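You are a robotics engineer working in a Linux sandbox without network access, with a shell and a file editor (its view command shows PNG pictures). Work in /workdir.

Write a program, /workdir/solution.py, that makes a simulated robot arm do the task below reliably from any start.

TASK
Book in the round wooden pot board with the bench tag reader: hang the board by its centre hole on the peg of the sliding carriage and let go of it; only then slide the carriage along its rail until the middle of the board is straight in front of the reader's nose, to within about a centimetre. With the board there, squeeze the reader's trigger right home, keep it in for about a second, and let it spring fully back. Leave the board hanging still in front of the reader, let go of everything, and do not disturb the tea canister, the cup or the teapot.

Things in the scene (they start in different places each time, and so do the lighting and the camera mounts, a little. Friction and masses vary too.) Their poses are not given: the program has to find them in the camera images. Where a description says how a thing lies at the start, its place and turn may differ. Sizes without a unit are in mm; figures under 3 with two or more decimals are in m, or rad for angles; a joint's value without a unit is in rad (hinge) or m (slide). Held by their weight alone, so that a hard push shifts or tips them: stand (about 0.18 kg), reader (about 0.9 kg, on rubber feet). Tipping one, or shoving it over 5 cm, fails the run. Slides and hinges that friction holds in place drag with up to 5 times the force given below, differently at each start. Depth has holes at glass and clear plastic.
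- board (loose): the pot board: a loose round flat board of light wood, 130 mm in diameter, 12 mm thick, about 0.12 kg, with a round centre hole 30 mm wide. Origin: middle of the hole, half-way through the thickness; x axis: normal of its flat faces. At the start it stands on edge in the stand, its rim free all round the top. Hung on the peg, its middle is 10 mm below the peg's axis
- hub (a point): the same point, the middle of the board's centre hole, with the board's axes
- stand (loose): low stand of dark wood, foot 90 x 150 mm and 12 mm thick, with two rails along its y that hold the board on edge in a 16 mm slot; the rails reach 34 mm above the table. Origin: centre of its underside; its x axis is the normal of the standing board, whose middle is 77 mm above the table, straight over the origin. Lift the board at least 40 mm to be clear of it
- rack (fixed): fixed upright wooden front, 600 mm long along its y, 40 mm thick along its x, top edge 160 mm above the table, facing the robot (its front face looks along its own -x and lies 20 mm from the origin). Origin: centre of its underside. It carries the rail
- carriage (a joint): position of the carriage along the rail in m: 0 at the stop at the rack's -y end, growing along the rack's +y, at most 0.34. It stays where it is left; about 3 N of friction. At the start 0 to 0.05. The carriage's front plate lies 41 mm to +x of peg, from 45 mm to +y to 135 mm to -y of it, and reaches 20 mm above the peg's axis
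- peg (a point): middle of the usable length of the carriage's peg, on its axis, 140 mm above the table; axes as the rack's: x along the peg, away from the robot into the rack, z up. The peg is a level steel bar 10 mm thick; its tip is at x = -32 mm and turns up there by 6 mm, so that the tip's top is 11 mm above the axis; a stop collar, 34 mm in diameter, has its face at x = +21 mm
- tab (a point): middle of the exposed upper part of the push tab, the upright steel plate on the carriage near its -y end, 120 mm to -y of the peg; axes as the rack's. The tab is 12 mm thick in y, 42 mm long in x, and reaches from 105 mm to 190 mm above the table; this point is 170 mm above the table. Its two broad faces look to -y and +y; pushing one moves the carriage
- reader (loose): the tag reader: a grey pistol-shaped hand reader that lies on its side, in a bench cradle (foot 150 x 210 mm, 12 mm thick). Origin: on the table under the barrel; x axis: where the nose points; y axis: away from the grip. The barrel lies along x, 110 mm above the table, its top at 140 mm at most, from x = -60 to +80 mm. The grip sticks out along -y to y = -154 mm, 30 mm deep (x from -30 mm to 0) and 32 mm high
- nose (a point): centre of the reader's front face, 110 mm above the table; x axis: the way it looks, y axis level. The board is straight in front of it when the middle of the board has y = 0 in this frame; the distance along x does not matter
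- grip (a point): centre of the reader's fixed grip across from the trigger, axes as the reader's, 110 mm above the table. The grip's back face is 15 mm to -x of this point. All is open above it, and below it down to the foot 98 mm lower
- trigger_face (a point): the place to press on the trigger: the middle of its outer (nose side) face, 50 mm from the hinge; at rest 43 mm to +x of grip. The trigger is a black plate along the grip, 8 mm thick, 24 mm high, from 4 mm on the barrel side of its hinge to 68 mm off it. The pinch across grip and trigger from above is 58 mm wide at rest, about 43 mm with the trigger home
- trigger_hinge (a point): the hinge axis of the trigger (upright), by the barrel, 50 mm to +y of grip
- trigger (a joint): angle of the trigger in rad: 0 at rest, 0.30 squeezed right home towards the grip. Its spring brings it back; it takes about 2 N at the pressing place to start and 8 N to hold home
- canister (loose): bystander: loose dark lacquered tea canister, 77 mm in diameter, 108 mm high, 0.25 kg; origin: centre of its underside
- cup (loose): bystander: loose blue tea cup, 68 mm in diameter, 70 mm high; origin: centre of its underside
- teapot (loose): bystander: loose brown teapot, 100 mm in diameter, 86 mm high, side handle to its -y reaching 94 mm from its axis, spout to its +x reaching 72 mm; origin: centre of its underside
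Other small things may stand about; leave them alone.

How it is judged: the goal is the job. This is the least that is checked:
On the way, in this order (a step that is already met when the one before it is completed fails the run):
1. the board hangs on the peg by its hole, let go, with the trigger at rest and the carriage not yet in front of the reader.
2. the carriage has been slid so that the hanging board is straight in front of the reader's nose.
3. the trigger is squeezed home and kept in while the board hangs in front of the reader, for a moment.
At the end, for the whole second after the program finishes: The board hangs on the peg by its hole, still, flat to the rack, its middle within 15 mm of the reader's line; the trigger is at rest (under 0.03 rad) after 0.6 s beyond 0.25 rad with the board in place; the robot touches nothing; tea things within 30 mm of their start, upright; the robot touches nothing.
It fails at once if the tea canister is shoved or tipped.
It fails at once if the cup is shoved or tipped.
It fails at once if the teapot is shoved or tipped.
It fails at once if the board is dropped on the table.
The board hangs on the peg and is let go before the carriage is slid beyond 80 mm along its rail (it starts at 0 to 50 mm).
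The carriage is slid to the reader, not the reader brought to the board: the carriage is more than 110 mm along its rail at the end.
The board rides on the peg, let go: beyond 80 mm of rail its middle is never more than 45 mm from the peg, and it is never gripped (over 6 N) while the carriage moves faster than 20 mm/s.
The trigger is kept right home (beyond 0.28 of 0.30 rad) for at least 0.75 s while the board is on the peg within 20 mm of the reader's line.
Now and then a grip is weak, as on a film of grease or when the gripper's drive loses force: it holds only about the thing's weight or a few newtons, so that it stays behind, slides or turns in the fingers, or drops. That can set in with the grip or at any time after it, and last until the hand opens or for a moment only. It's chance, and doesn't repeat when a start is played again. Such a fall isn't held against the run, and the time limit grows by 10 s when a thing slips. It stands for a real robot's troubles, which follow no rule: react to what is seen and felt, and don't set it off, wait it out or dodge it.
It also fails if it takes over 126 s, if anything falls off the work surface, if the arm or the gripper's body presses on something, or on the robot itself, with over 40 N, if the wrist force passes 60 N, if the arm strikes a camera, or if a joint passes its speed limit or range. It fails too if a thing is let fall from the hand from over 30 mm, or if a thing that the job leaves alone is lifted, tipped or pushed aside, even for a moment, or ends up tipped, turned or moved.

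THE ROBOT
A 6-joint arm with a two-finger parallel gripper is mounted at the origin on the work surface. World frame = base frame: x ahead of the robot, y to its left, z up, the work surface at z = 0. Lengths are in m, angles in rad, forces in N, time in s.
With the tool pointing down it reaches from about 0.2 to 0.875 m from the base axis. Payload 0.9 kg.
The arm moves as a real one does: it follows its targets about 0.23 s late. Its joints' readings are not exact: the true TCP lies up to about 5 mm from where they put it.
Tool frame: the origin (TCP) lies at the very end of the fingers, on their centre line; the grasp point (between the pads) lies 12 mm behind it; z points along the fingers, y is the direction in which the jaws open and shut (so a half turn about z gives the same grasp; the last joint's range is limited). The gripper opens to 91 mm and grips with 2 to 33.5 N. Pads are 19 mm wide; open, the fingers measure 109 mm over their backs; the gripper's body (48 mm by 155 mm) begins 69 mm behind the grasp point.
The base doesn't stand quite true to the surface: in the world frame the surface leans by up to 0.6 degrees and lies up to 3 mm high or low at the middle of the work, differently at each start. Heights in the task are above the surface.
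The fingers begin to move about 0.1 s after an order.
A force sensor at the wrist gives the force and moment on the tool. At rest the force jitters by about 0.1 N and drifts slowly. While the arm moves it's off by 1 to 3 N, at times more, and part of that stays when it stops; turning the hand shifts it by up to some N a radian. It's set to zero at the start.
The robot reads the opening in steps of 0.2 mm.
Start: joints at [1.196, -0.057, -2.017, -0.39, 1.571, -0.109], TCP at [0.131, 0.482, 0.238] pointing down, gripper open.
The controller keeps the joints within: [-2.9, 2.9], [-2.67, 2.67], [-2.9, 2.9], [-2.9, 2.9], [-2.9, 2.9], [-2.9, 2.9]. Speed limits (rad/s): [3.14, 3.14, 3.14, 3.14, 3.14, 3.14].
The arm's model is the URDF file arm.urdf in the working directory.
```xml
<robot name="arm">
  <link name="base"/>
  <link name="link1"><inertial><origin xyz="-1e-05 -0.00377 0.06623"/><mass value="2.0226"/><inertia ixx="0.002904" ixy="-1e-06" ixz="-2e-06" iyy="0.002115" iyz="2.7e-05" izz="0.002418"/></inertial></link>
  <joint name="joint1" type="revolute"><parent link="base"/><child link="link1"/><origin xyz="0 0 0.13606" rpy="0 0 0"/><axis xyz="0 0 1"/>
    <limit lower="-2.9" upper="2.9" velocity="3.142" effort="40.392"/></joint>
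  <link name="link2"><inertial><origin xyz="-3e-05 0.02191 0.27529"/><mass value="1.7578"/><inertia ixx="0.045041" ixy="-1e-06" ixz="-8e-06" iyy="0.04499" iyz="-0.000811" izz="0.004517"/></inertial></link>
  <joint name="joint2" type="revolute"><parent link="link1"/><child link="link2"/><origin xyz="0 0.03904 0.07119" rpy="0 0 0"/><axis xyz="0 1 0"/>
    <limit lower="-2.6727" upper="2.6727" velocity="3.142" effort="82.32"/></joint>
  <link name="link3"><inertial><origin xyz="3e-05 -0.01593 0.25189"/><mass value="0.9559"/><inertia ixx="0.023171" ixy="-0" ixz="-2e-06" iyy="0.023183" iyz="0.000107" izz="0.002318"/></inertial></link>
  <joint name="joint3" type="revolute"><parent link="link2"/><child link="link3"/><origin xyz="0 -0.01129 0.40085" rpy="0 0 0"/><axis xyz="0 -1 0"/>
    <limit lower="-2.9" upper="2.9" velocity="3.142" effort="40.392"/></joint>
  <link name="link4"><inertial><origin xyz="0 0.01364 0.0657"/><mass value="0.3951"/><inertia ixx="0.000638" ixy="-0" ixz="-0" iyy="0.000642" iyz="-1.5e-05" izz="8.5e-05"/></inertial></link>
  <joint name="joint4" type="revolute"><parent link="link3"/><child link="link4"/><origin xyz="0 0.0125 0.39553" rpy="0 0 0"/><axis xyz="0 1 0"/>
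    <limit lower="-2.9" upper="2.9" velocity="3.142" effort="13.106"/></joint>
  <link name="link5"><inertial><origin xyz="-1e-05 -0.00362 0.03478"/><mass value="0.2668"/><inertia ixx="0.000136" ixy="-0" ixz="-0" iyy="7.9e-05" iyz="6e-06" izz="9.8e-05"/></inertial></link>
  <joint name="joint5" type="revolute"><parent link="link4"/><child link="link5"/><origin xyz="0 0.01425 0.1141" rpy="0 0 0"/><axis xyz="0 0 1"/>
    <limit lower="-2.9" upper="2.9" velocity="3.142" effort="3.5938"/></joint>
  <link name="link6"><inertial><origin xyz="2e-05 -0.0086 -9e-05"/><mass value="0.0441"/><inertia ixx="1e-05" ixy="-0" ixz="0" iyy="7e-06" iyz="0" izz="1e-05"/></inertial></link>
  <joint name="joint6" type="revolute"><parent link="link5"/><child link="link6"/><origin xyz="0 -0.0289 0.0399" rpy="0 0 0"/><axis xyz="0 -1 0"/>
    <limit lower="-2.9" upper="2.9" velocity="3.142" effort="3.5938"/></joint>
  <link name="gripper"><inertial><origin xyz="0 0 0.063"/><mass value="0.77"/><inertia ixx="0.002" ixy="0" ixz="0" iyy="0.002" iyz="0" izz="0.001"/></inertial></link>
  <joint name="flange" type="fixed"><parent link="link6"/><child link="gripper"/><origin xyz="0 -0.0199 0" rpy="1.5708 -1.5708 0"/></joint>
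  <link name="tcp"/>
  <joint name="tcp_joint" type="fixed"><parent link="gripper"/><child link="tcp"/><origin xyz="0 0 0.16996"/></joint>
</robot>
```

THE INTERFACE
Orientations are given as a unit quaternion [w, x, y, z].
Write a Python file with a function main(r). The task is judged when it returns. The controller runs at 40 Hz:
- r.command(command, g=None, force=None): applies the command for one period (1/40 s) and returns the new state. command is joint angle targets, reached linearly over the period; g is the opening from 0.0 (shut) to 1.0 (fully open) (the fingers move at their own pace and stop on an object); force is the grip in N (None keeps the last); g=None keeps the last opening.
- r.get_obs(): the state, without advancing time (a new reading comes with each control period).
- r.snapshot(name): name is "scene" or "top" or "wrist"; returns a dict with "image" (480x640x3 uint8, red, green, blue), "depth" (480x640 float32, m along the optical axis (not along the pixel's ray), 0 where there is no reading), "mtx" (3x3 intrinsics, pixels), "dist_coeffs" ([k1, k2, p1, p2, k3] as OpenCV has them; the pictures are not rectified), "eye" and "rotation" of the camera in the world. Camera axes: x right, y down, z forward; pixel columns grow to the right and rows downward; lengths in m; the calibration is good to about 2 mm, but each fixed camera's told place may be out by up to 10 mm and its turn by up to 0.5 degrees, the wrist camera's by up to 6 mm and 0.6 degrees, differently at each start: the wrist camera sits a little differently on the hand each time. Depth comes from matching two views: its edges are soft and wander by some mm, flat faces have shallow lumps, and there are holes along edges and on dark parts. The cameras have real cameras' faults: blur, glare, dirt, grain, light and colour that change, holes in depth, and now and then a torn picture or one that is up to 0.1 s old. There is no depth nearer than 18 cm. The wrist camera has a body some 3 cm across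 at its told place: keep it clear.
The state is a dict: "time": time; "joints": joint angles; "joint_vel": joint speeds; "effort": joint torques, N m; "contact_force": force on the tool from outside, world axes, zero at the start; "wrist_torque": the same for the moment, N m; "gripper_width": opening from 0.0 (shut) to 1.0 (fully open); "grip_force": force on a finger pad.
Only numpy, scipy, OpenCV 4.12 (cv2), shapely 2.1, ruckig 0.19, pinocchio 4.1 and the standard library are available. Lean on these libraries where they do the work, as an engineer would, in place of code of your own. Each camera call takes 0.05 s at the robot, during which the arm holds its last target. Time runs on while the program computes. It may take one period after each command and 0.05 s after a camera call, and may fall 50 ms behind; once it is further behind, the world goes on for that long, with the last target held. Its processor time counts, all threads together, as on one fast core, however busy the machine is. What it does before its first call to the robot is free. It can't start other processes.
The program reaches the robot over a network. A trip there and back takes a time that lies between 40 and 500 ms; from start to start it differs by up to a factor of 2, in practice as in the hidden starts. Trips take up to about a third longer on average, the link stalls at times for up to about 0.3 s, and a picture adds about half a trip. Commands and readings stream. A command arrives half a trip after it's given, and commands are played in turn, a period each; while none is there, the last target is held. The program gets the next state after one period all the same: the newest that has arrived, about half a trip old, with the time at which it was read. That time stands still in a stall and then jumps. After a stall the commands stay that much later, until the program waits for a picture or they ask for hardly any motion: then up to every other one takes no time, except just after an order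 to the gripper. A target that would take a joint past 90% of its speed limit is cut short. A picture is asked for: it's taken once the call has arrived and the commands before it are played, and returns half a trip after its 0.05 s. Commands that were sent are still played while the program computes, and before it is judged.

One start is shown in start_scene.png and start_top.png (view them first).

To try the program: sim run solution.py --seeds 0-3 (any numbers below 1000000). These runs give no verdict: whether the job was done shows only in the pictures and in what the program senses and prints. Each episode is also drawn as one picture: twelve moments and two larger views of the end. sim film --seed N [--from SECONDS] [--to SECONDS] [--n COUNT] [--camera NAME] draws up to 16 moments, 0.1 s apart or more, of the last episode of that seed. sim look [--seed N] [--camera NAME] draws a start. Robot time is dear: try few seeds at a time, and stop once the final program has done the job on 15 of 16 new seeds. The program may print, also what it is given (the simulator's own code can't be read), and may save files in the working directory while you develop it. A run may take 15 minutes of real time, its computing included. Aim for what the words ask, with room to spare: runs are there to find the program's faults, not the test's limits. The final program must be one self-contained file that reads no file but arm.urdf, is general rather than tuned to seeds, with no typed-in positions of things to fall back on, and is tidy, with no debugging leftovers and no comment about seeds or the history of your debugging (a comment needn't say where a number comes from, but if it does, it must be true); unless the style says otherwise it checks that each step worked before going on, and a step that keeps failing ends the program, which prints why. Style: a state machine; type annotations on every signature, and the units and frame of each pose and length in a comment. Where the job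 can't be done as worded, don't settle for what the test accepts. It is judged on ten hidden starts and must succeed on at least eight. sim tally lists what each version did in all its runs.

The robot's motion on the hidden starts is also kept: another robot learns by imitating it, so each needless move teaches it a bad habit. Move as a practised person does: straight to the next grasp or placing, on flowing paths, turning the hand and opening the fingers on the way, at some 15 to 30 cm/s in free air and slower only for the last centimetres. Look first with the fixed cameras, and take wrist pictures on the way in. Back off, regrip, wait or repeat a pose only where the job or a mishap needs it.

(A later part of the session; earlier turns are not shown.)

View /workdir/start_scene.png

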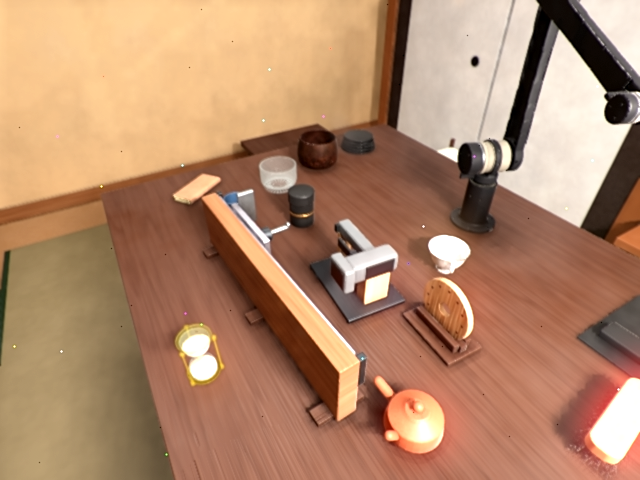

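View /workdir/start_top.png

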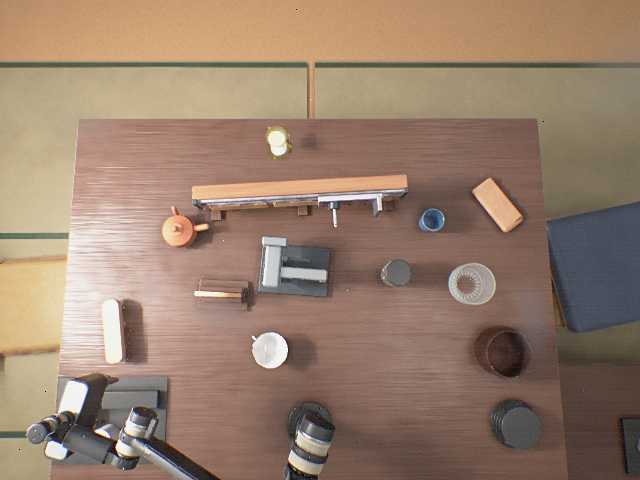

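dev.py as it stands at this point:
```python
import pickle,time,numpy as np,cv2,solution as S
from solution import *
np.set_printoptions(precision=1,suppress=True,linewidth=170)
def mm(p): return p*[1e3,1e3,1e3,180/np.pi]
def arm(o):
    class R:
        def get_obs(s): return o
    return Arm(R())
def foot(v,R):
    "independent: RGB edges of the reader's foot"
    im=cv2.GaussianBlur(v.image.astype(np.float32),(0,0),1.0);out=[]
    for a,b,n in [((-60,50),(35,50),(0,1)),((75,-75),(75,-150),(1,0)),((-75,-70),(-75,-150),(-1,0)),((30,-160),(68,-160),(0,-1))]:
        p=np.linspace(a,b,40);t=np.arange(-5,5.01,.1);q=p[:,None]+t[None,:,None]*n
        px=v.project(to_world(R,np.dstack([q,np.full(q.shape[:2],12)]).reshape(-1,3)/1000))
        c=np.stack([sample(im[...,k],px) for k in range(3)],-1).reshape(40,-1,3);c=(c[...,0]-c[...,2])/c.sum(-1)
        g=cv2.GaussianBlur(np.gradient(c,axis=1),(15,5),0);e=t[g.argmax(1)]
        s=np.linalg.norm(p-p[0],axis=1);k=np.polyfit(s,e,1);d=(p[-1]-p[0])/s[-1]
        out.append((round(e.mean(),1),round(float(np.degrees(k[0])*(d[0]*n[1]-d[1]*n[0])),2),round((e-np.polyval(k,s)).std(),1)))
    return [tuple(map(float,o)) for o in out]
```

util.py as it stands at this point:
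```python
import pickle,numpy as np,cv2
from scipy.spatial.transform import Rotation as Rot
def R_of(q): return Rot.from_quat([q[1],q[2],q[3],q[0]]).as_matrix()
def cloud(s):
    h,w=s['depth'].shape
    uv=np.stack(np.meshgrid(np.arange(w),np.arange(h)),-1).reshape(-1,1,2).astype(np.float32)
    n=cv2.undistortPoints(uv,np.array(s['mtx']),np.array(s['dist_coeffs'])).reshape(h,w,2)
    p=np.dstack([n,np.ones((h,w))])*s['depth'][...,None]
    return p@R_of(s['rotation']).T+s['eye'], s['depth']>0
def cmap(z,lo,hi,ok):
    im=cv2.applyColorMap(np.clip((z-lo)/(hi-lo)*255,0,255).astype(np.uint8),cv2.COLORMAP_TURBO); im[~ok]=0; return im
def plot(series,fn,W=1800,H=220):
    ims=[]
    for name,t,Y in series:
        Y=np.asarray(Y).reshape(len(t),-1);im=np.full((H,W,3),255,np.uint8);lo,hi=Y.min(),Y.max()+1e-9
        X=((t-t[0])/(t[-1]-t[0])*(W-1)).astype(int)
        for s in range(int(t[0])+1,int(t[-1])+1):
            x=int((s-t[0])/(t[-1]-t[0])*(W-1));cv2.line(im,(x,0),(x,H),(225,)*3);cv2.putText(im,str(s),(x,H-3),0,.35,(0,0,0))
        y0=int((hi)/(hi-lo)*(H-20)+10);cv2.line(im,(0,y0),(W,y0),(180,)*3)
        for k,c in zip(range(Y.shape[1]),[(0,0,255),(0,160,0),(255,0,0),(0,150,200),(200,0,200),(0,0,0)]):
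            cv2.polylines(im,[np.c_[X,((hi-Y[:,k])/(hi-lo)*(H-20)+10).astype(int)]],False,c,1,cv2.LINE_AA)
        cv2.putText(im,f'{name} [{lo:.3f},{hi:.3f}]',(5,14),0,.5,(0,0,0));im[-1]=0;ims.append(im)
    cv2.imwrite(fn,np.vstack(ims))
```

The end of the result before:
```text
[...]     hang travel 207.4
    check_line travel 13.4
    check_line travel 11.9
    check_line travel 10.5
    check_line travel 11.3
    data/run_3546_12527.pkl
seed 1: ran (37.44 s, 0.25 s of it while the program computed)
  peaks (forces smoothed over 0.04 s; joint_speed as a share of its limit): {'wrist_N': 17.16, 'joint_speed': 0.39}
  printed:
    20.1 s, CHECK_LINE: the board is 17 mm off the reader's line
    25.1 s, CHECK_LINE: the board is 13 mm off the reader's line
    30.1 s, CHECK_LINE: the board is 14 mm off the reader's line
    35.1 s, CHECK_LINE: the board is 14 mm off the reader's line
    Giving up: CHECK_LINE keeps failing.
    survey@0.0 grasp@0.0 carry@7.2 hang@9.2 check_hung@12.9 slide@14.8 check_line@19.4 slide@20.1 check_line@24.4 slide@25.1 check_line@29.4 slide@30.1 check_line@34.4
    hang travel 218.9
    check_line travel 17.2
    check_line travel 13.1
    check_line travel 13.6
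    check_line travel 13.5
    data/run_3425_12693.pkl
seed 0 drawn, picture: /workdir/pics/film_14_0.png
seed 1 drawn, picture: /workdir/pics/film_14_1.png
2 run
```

```bash
cd /workdir; cat > pl.py <<'E'
from dev import *
from util import plot
import sys
D=pickle.load(open(sys.argv[1],'rb'));lo,hi=(float(sys.argv[2]),float(sys.argv[3])) if len(sys.argv)>2 else (0,999)
A=arm(D['log'][0][2]);L=[l for l in D['log'] if lo<l[2]['time']<hi]
t=np.array([l[2]['time'] for l in L]);P=np.array([A.tool(np.array(l[2]['joints'])).translation for l in L])*1e3;G=np.array([A.tool(l[0]).translation for l in L])*1e3
g=lambda k:np.array([l[2][k] for l in L])
V=np.linalg.norm(np.gradient(P,axis=0),axis=1)/np.maximum(np.gradient(t),.02)
plot([('pos',t,P-P.mean(0)),('speed',t,V),('err',t,np.clip(P-G,-15,15)),('F',t,g('contact_force')),('M',t,g('wrist_torque')),('w',t,g('gripper_width')*91),('gf',t,g('grip_force'))],'m1.png',H=200)
ims=[]
for s in D['shots'][2:]:
    im=s['image'][...,::-1].copy();cv2.putText(im,'%.1f'%s['obs']['time'],(5,25),0,.8,(0,255,0),2);ims.append(im)
ims=ims[:9];ims+=[ims[0]*0]*(-len(ims)%3)
cv2.imwrite('m0.png',np.vstack([np.hstack(ims[i:i+3]) for i in range(0,len(ims),3)]))
for e in D['ev']: print(e[0],round(e[1],1),{k:(mm(v) if v.shape==(4,) else v*1e3) for k,v in e[3].items() if k!='mount'})
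E
python3 pl.py data/run_3425_12693.pkl 0 26
```

View /workdir/m0.png

View /workdir/m1.png

```text
survey 0.0 {'travel': np.float64(0.0)}
grasp 0.0 {'travel': np.float64(0.0)}
carry 7.2 {'travel': np.float64(0.0)}
hang 9.2 {'peg': array([628.1, -68.1, 144.3,   3.1]), 'board': array([628.1, -68.1, 134.3,   3.1]), 'travel': np.float64(218.8591562116038)}
check_hung 12.9 {'peg': array([628.1, -68.1, 144.3,   3.1]), 'board': array([628.1, -68.1, 134.3,   3.1]), 'travel': np.float64(218.8591562116038)}
slide 14.8 {'peg': array([616.3, 150.4, 144.3,   3.1]), 'board': array([616.3, 150.4, 134.3,   3.1]), 'reader': array([438.7, 153.2,   8. ,  -0.9]), 'travel': np.float64(218.8591562116038)}
check_line 19.4 {'peg': array([617.1, 136.2, 144.3,   3.1]), 'board': array([614.8, 136. , 133.6,   3.1]), 'reader': array([441.3, 159.7,   4.8,  -2.2]), 'travel': np.float64(17.173889690914603)}
slide 20.1 {'peg': array([616.1, 153.3, 144.3,   3.1]), 'board': array([613.9, 153.2, 133.6,   3.1]), 'reader': array([438.7, 153.2,   8. ,  -0.9]), 'travel': np.float64(17.173889690914603)}
check_line 24.4 {'peg': array([616.9, 139. , 144.3,   3.1]), 'board': array([614.6, 138.9, 133.5,   3.1]), 'reader': array([441.9, 159.6,   4.7,  -2.5]), 'travel': np.float64(13.073719158211947)}
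slide 25.1 {'peg': array([616.2, 152.1, 144.3,   3.1]), 'board': array([613.9, 152. , 133.5,   3.1]), 'reader': array([438.7, 153.2,   8. ,  -0.9]), 'travel': np.float64(13.073719158211947)}
check_line 29.4 {'peg': array([616.9, 139.2, 144.3,   3.1]), 'board': array([614.5, 139.1, 133.4,   3.1]), 'reader': array([441.4, 159.3,   4.7,  -2.2]), 'travel': np.float64(13.632757507667964)}
slide 30.1 {'peg': array([616.2, 152.8, 144.3,   3.1]), 'board': array([613.8, 152.7, 133.4,   3.1]), 'reader': array([438.7, 153.2,   8. ,  -0.9]), 'travel': np.float64(13.632757507667964)}
check_line 34.4 {'peg': array([616.9, 139.1, 144.3,   3.1]), 'board': array([614.6, 139. , 133.5,   3.1]), 'reader': array([441.4, 159.4,   4.7,  -2.3]), 'travel': np.float64(13.527683242743047)}
```

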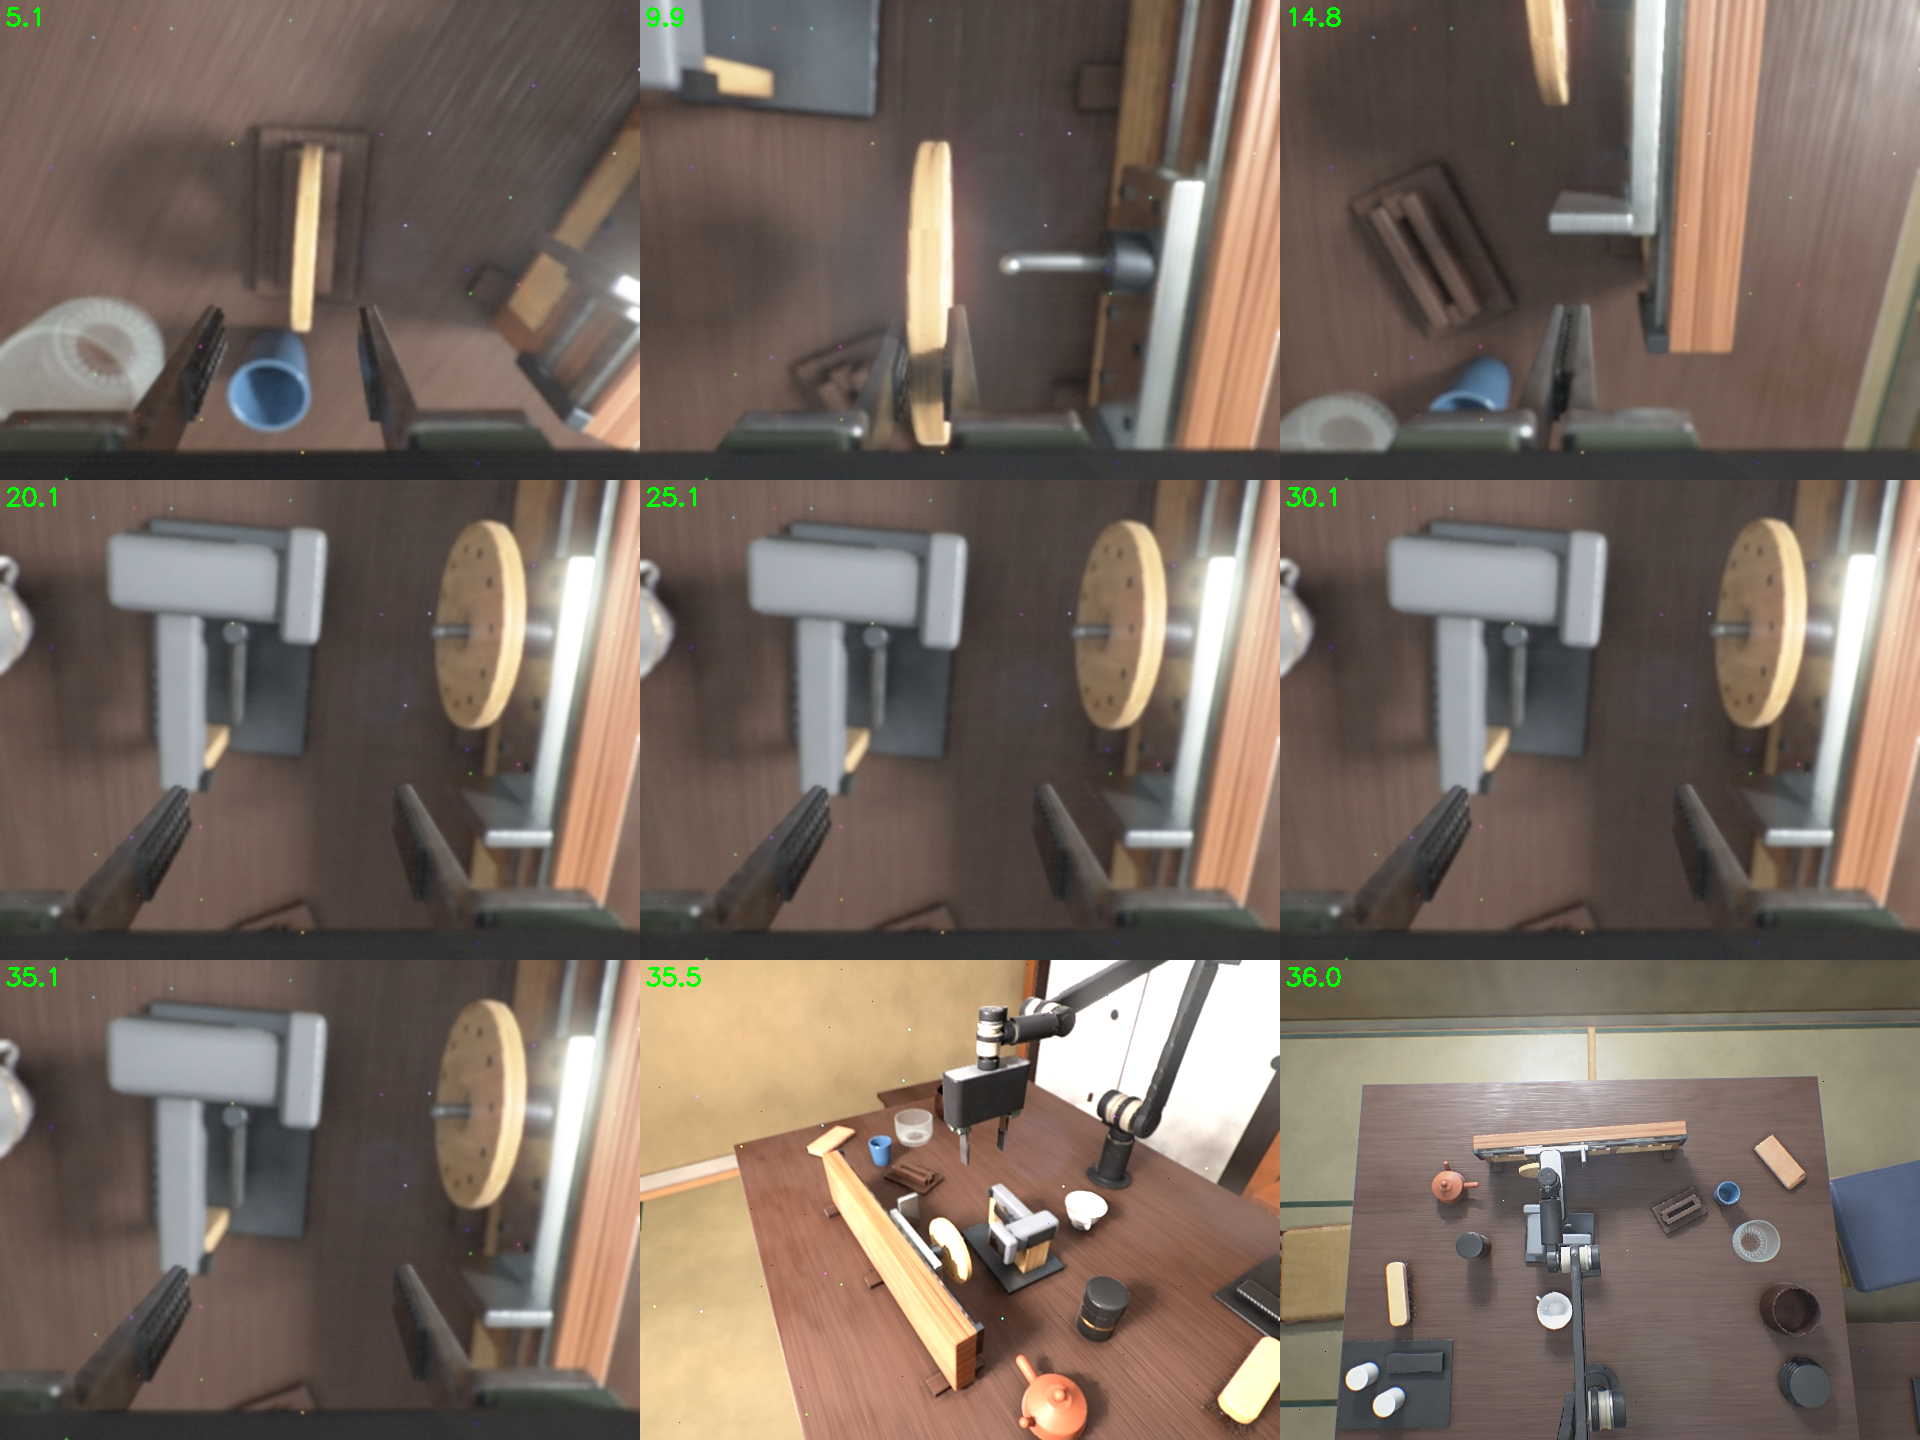

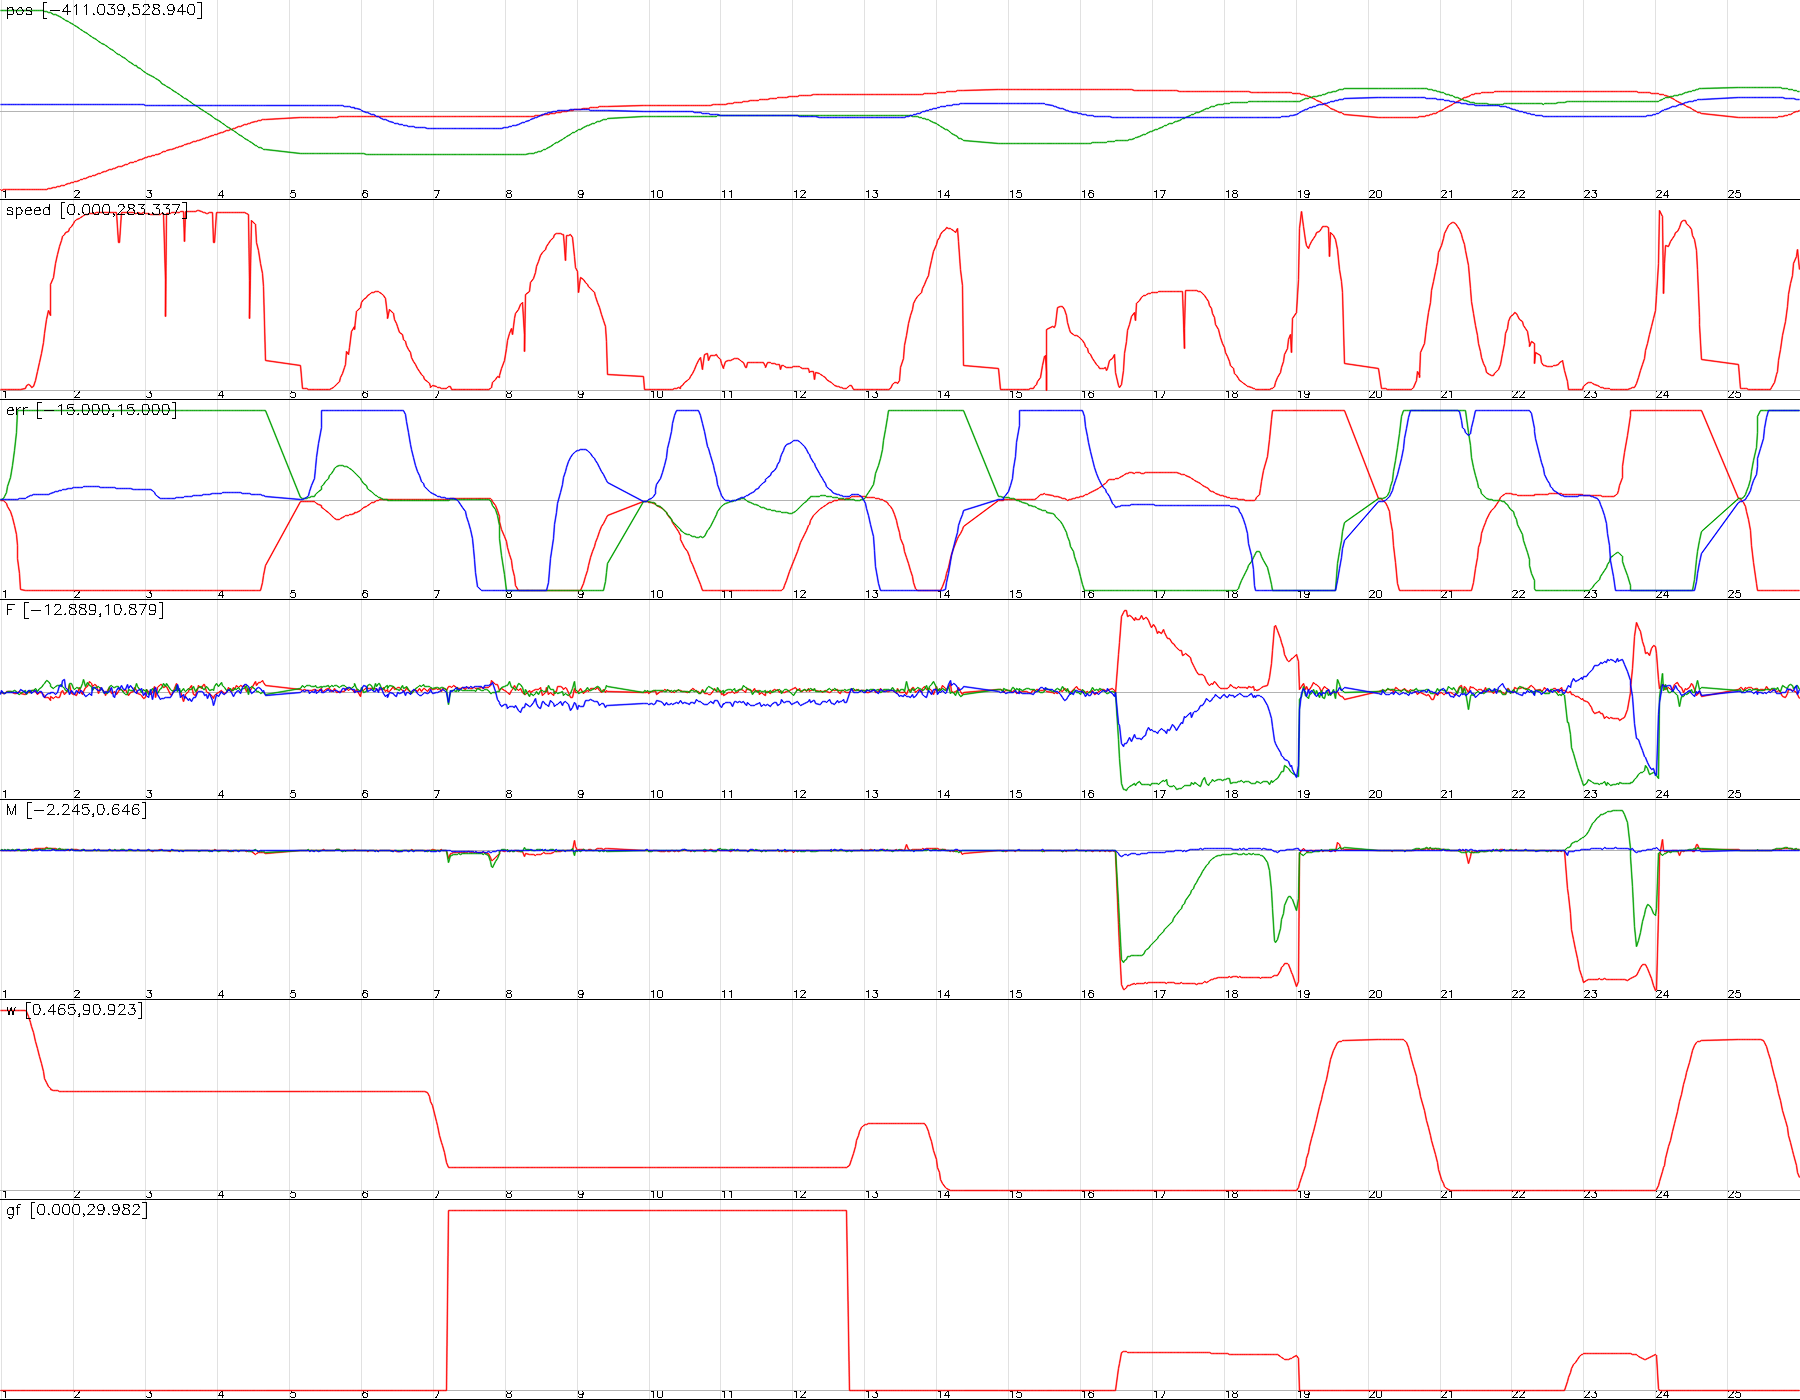

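```bash
cd /workdir; cat > t8.py <<'E'
from dev import *
import sys
for f,ts in [('data/run_3425_12693.pkl',[(16.2,18.9),(22.6,23.8)]),('data/run_3546_12527.pkl',[(15.5,18.2)])]:
  D=pickle.load(open(f,'rb'));A=arm(D['log'][0][2]);peg=D['ev'][3][3]['peg']
  for lo,hi in ts:
    for q,g,o in D['log'][::4]:
      if lo<o['time']<hi:
        T=A.tool(np.array(o['joints']));print('%.2f'%o['time'],to_frame(peg,A.tool(q).translation)*1e3,to_frame(peg,T.translation)*1e3,T.rotation[:,2]*1e3,(q-o['joints'])*1e3,o['contact_force'],o['effort'][[0,4]])
    print()
  print([to_frame(peg,e[3]['board'][:3])*1e3 for e in D['ev'] if e[0]=='check_line'])
  s=D['shots'][3];print(find_held_board(View(s,D['ev'][0][3]['mount']),A.tool(np.array(s['obs']['joints'])))*1e3)
E
python3 t8.py
```

```text
16.25 [  18.  -105.5   28. ] [  17.9 -143.    31.7] [   -0.4     0.1 -1000. ] [ 50.5 -23.7 -45.7 -22.3   0.   50.2] [ 0.1  0.2 -0.3] [0.7 0.1]
16.34 [ 18.  -89.7  28. ] [  18.  -140.6   29.7] [   -0.1    -0.  -1000. ] [ 69.1 -34.5 -55.9 -21.5   0.   68.9] [ 0.2 -0.   0.1] [0.7 0. ]
16.45 [ 18.  -73.8  28. ] [  18.  -136.5   27.5] [   -1.7     0.6 -1000. ] [ 86.1 -44.  -64.1 -21.9   0.   85.8] [ 0.4  0.1 -0.2] [0.9 0.1]
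16.54 [ 18.  -57.9  28. ] [  17.7 -134.    27. ] [   -1.9    -6.5 -1000. ] [103.6 -50.5 -71.1 -20.    6.7  99. ] [ 6.6 -8.8 -4.3] [5.5 1. ]
16.64 [ 18. -42.  28.] [  17.6 -130.7   27.1] [   0.9  -12.9 -999.9] [120.6 -54.4 -74.7 -14.8  11.7 109.7] [ 10.9 -12.9  -6.7] [8.  1.5]
16.75 [ 18.  -26.1  28. ] [  17.5 -119.1   27.2] [   1.   -12.9 -999.9] [128.3 -52.7 -71.9 -13.8  11.7 115.1] [  9.6 -12.1  -5.6] [7.6 1.5]
16.85 [ 18.  -10.2  28. ] [  17.4 -105.2   27.2] [   0.2  -12.8 -999.9] [133.  -49.5 -67.5 -13.5  12.  119. ] [ 10.1 -12.2  -6.2] [7.5 1.5]
16.94 [18.   5.7 28. ] [ 17.4 -91.6  27.2] [  -0.3  -13.2 -999.9] [137.7 -46.3 -62.7 -12.6  12.6 123.4] [  9.4 -12.1  -4.7] [7.7 1.6]
17.05 [18.  21.7 28. ] [ 17.4 -75.   27.2] [  -0.7  -13.8 -999.9] [138.2 -41.1 -55.1 -10.6  13.4 123.6] [  8.5 -12.1  -5.2] [7.8 1.7]
17.15 [18.  37.6 28. ] [ 17.4 -59.6  27.1] [  -1.   -14.4 -999.9] [140.1 -36.5 -48.3  -8.9  14.2 125.2] [  8.3 -11.6  -5. ] [8.1 1.8]
17.24 [18.  53.2 28. ] [ 17.4 -45.3  27.1] [  -1.3  -15.  -999.9] [143.2 -32.3 -42.3  -7.5  14.8 128. ] [  7.2 -12.5  -5.1] [8.3 1.9]
17.34 [18.  66.6 28. ] [ 17.3 -29.8  27.1] [  -1.5  -15.6 -999.9] [140.9 -27.1 -35.   -5.8  15.6 125.4] [  5.9 -12.8  -5.1] [8.5 1.9]
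17.44 [18.  75.7 28. ] [ 17.3 -14.2  27.1] [  -1.8  -16.2 -999.9] [131.7 -21.8 -27.5  -4.2  16.3 115.9] [  5.  -12.4  -3.2] [8.7 2. ]
17.55 [18.  80.5 28. ] [17.3  2.7 27.1] [  -2.1  -16.9 -999.9] [113.6 -16.2 -19.7  -2.6  17.   97.5] [  4.1 -11.9  -3.3] [8.9 2.1]
17.64 [18.  82.6 28. ] [17.3 17.  27.1] [  -2.4  -17.3 -999.8] [ 95.  -12.1 -14.   -1.6  17.5  78.7] [  2.4 -12.4  -2.3] [9.  2.1]
17.75 [18.  83.3 28. ] [17.3 33.4 27. ] [  -2.6  -17.5 -999.8] [71.  -8.  -8.5 -0.8 17.7 54.8] [  1.5 -12.1  -0.8] [8.7 2.2]
17.84 [18.  83.4 28. ] [17.3 45.7 27. ] [  -2.7  -17.5 -999.8] [52.3 -5.5 -5.2 -0.4 17.7 36.4] [  1.  -11.5  -0.8] [8.5 2.2]
17.95 [18.  83.4 28. ] [17.4 56.8 27. ] [  -2.7  -17.5 -999.8] [35.2 -3.7 -2.7  0.  17.6 20.2] [  0.6 -11.5  -0.9] [8.3 2.2]
18.04 [18.  83.4 28. ] [17.4 63.  27. ] [  -2.6  -17.5 -999.8] [25.7 -2.8 -1.5  0.2 17.6 10.9] [  0.5 -11.4  -0.7] [8.4 2.2]
18.14 [18.  83.2 28.1] [17.3 66.9 27. ] [  -2.5  -17.5 -999.8] [19.4 -2.5 -0.7  0.7 17.6  4.6] [  0.7 -11.9  -0.7] [8.5 2.2]
18.24 [18.  82.3 29.4] [17.3 68.9 27. ] [  -2.5  -17.5 -999.8] [15.  -3.8  1.2  3.8 17.6  0.1] [  0.6 -11.7  -0.2] [8.6 2.2]
18.34 [18.  80.5 34.3] [17.3 69.7 27. ] [  -2.5  -17.5 -999.8] [10.9 -9.4  7.3 15.6 17.6 -4.1] [  0.8 -11.7  -0.4] [8.7 2.2]
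18.43 [17.8 78.8 44.3] [17.3 70.  27. ] [  -2.5  -17.5 -999.8] [  7.8 -21.4  19.3  39.6  17.7  -7.4] [  0.3 -12.1  -0.6] [8.7 2.2]
18.52 [14.7 79.6 57.7] [17.3 70.1 27. ] [  -2.5  -17.5 -999.8] [  8.2 -43.2  27.3  69.3  17.6  -7. ] [  0.7 -11.9  -0.6] [8.7 2.2]
18.65 [ 4.6 85.  71. ] [17.3 70.1 27.1] [  -2.6  -17.4 -999.8] [ 14.8 -80.4  14.7  93.8  17.6  -1.1] [  3.8 -11.7  -3.5] [7.5 2.1]
18.74 [-13.2  94.8  82.7] [16.8 70.2 27.5] [  -5.2  -17.  -999.8] [  27.6 -133.   -22.2  106.9   17.4   12.3] [  8.2 -11.4  -7.3] [6.4 2.2]
18.84 [-34.9 106.9  93.6] [14.8 70.3 30.3] [ -12.7  -16.2 -999.8] [  44.8 -189.2  -70.9  106.8   17.1   31.4] [ 5.1 -9.6 -8.8] [5.6 2.2]

22.61 [18.  85.1 28. ] [18.  64.2 29.4] [   -0.1    -2.5 -1000. ] [31.5 -0.3 -4.3 -3.9  2.5 30.5] [0.5 0.1 0.3] [0.7 0. ]
22.71 [18.  86.1 28. ] [18.  68.4 28.7] [    0.2    -1.6 -1000. ] [26.9 -0.7 -2.9 -1.8  1.6 26.2] [ 0.2 -0.2 -0.1] [0.6 0. ]
22.81 [18.  86.2 28. ] [18.  70.2 28.6] [    0.4    -7.9 -1000. ] [22.2 -0.6 -2.2 -0.5  7.8 18. ] [ 0.1 -5.6  0.6] [4.4 1. ]
22.91 [18.  86.2 28. ] [18.  70.2 28.7] [   0.5  -14.1 -999.9] [20.1 -0.6 -2.   0.2 14.  11.4] [-0.5 -9.9  1.6] [7.4 1.8]
23.00 [18.  86.2 28. ] [18.  70.3 28.7] [   0.5  -18.  -999.8] [18.7 -0.6 -1.9  0.5 17.9  6.7] [ -1.1 -12.3   2.1] [9.  2.3]
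23.11 [18.  86.2 28.1] [18.  71.4 28.7] [   0.5  -18.2 -999.8] [16.7 -0.6 -1.7  0.7 18.1  4.9] [ -2.1 -11.8   2.9] [8.8 2.2]
23.22 [18.  85.5 28.9] [18.  72.3 28.7] [   0.5  -18.2 -999.8] [14.4 -1.5 -0.7  2.6 18.1  1.9] [ -2.5 -12.2   3.7] [8.8 2.3]
23.31 [18.  83.9 32.6] [18.  72.6 28.7] [   0.5  -18.2 -999.8] [11.3 -5.9  3.9 11.6 18.1 -1.5] [ -3.2 -12.3   4. ] [8.8 2.2]
23.41 [17.9 82.  41.3] [18.  72.8 28.7] [   0.5  -18.2 -999.8] [  8.1 -16.2  14.6  32.6  18.1  -4.8] [ -3.4 -12.2   4.3] [8.8 2.2]
23.50 [16.  81.9 54.2] [18.  72.8 28.7] [   0.4  -18.2 -999.8] [  7.5 -35.   25.3  62.   18.1  -5.5] [ -3.7 -11.9   4.3] [8.8 2.2]
23.61 [ 7.9 86.  67.8] [18.  72.9 28.7] [   0.4  -18.2 -999.8] [ 12.5 -68.   19.   88.7  18.1  -0.5] [ -2.3 -12.    2.7] [8.  2.2]
23.71 [-8.2 94.9 79.9] [17.8 73.  28.8] [  -0.9  -17.7 -999.8] [  23.9 -117.6  -12.5  105.5   17.8    8.6] [  7.4 -11.5  -4.2] [6.6 2.2]

[array([ -2.3, 204.6, -10.7]), array([ -2.4, 207.5, -10.8]), array([ -2.4, 207.7, -10.9]), array([ -2.3, 207.6, -10.8])]
[-1.  0. 34.]
15.57 [ 18.  -93.6  28. ] [  18.  -140.3   29.5] [    0.1    -0.  -1000. ] [ 69.2 -28.2 -43.  -14.7  -0.   68.4] [-0.  -0.2  0.1] [ 0.6 -0. ]
15.68 [ 18.  -77.7  28. ] [  17.7 -136.5   27.5] [   -1.5     0.8 -1000. ] [ 88.1 -36.6 -49.4 -14.4   0.   86.4] [ 0.4 -0.2 -0. ] [ 0.6 -0. ]
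15.78 [ 18.  -61.7  28. ] [  16.8 -133.8   27. ] [  -5.8  -12.3 -999.9] [104.8 -41.2 -53.  -11.5  13.6  98.5] [  5.7 -10.6  -5.4] [6.2 1.2]
15.88 [ 18.  -45.8  28. ] [  16.7 -127.5   27.1] [  -5.2  -14.  -999.9] [120.1 -43.2 -55.2 -10.4  14.9 110.1] [  5.  -10.3  -4.5] [6.  1.2]
15.97 [ 18.  -29.8  28. ] [  16.7 -116.8   27.1] [  -5.2  -14.4 -999.9] [129.5 -42.1 -53.4  -9.9  15.2 118.2] [ 4.  -9.8 -4.3] [6.  1.3]
16.08 [ 18.  -13.8  28. ] [  16.6 -100.5   27.2] [  -5.6  -15.2 -999.9] [130.5 -37.  -46.7  -8.6  16.2 118.4] [  3.  -10.2  -3.3] [6.1 1.4]
16.18 [18.   2.1 28. ] [ 16.5 -86.8  27.2] [  -5.9  -15.9 -999.9] [135.2 -33.4 -41.9  -7.8  17.  122.9] [ 1.  -9.8 -2.2] [6.3 1.5]
16.28 [18.  18.1 28. ] [ 16.5 -70.2  27.3] [  -6.3  -16.7 -999.8] [135.4 -28.  -34.9  -6.7  17.9 123. ] [-0.5 -9.9 -1.8] [6.5 1.6]
16.38 [18. 34. 28.] [ 16.4 -54.7  27.3] [  -6.5  -17.4 -999.8] [137.  -23.1 -28.6  -5.8  18.6 126.6] [ -2.4 -10.   -0.5] [6.7 1.7]
16.40 [18.  48.8 28. ] [ 16.4 -52.1  27.4] [  -6.6  -17.6 -999.8] [157.4 -23.3 -29.   -6.   18.8 147. ] [ -2.9 -10.1  -0.1] [6.7 1.7]
16.57 [18.  60.3 28. ] [ 16.3 -26.   27.5] [  -7.   -18.7 -999.8] [134.5 -13.7 -16.9  -4.4  19.9 123.8] [-5.2 -9.2  1.6] [7.  1.9]
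16.68 [18.  67.1 28. ] [16.2 -8.  27.5] [  -7.2  -19.  -999.8] [116.7  -8.2 -10.1  -3.8  20.2 106.3] [-7.7 -8.4  2.8] [6.4 1.9]
16.76 [18.  70.3 28. ] [16.2  2.2 27.6] [  -7.2  -19.4 -999.8] [105.2  -5.5  -6.8  -3.5  20.6  94.8] [-8.2 -8.8  3.4] [7.1 1.9]
16.88 [18.  71.6 28. ] [16.2 19.7 27.6] [  -7.1  -19.6 -999.8] [78.6 -2.2 -2.7 -3.  20.7 68.1] [-7.8 -9.3  3.8] [6.8 1.9]
16.98 [18.  71.9 28. ] [16.4 33.3 27.5] [  -6.8  -19.6 -999.8] [56.8 -0.7 -0.7 -2.7 20.6 46.7] [-7.8 -8.6  4. ] [6.4 1.9]
17.08 [18.  71.9 28. ] [16.5 44.4 27.5] [  -6.5  -19.6 -999.8] [38.5  0.1  0.4 -2.4 20.4 29. ] [-7.9 -8.7  4.3] [6.  1.9]
17.18 [18.  71.9 28. ] [16.6 52.1 27.5] [  -6.2  -19.6 -999.8] [25.8  0.4  0.9 -2.3 20.4 16.7] [-8.2 -8.2  3.6] [5.9 1.9]
17.28 [18.  71.9 28. ] [16.6 56.7 27.5] [  -6.1  -19.6 -999.8] [18.1  0.6  1.1 -2.3 20.4  9.2] [-7.9 -8.2  3.8] [6.  1.9]
17.38 [18.  71.5 28.5] [16.6 59.1 27.5] [  -6.   -19.7 -999.8] [13.4 -0.   1.8 -1.1 20.4  4.5] [-7.7 -8.7  3.6] [6.1 2. ]
17.48 [18.  70.1 31.2] [16.6 60.1 27.5] [  -6.   -19.7 -999.8] [ 9.3 -3.6  5.1  5.9 20.4  0.3] [-8.  -8.3  3.6] [6.1 1.9]
17.57 [18.  68.1 38.7] [16.6 60.5 27.5] [  -6.   -19.7 -999.8] [  5.3 -13.   14.5  24.7  20.4  -3.8] [-8.1 -8.5  3.2] [6.1 1.9]
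17.68 [16.9 67.3 50.8] [16.6 60.7 27.5] [  -5.9  -19.7 -999.8] [  3.5 -30.2  27.3  54.7  20.4  -5.7] [-8.2 -8.6  3.4] [6.1 1.9]
17.78 [10.7 70.2 64.5] [16.6 60.7 27.5] [  -5.9  -19.7 -999.8] [  7.5 -60.   28.7  85.9  20.4  -1.7] [-6.8 -8.8  1.7] [5.4 1.9]
17.86 [-3.5 78.  77. ] [16.5 60.8 27.6] [  -6.4  -19.4 -999.8] [  18.8 -106.2    7.6  110.5   20.2    9.1] [ 0.4 -8.8 -3. ] [4.4 1.9]
17.98 [-23.8  89.3  88.2] [15.2 60.9 29.4] [ -12.3  -16.2 -999.8] [  37.2 -162.1  -32.9  119.6   17.9   26.6] [ 2.1 -7.3 -6.6] [3.6 1.6]
18.07 [-46.  101.7  99. ] [13.4 61.  35.9] [ -16.5  -14.5 -999.8] [  58.4 -214.   -77.6  122.4   16.9   49.1] [ 1.  -6.4 -6.9] [3.5 1.5]
18.18 [-68.2 114.1 109.7] [ 9.6 61.6 48.2] [ -15.4  -14.9 -999.8] [  80.5 -253.  -116.1  124.    17.1   70.6] [ 1.7 -8.8 -7.1] [6.  1.5]

[array([ -3.5, 194. ,  -9.9]), array([ -3.8, 195.6, -10. ]), array([ -3.7, 196.3, -10. ]), array([ -3.9, 196.3, -10.1])]
[-0.3  0.  34.6]
```

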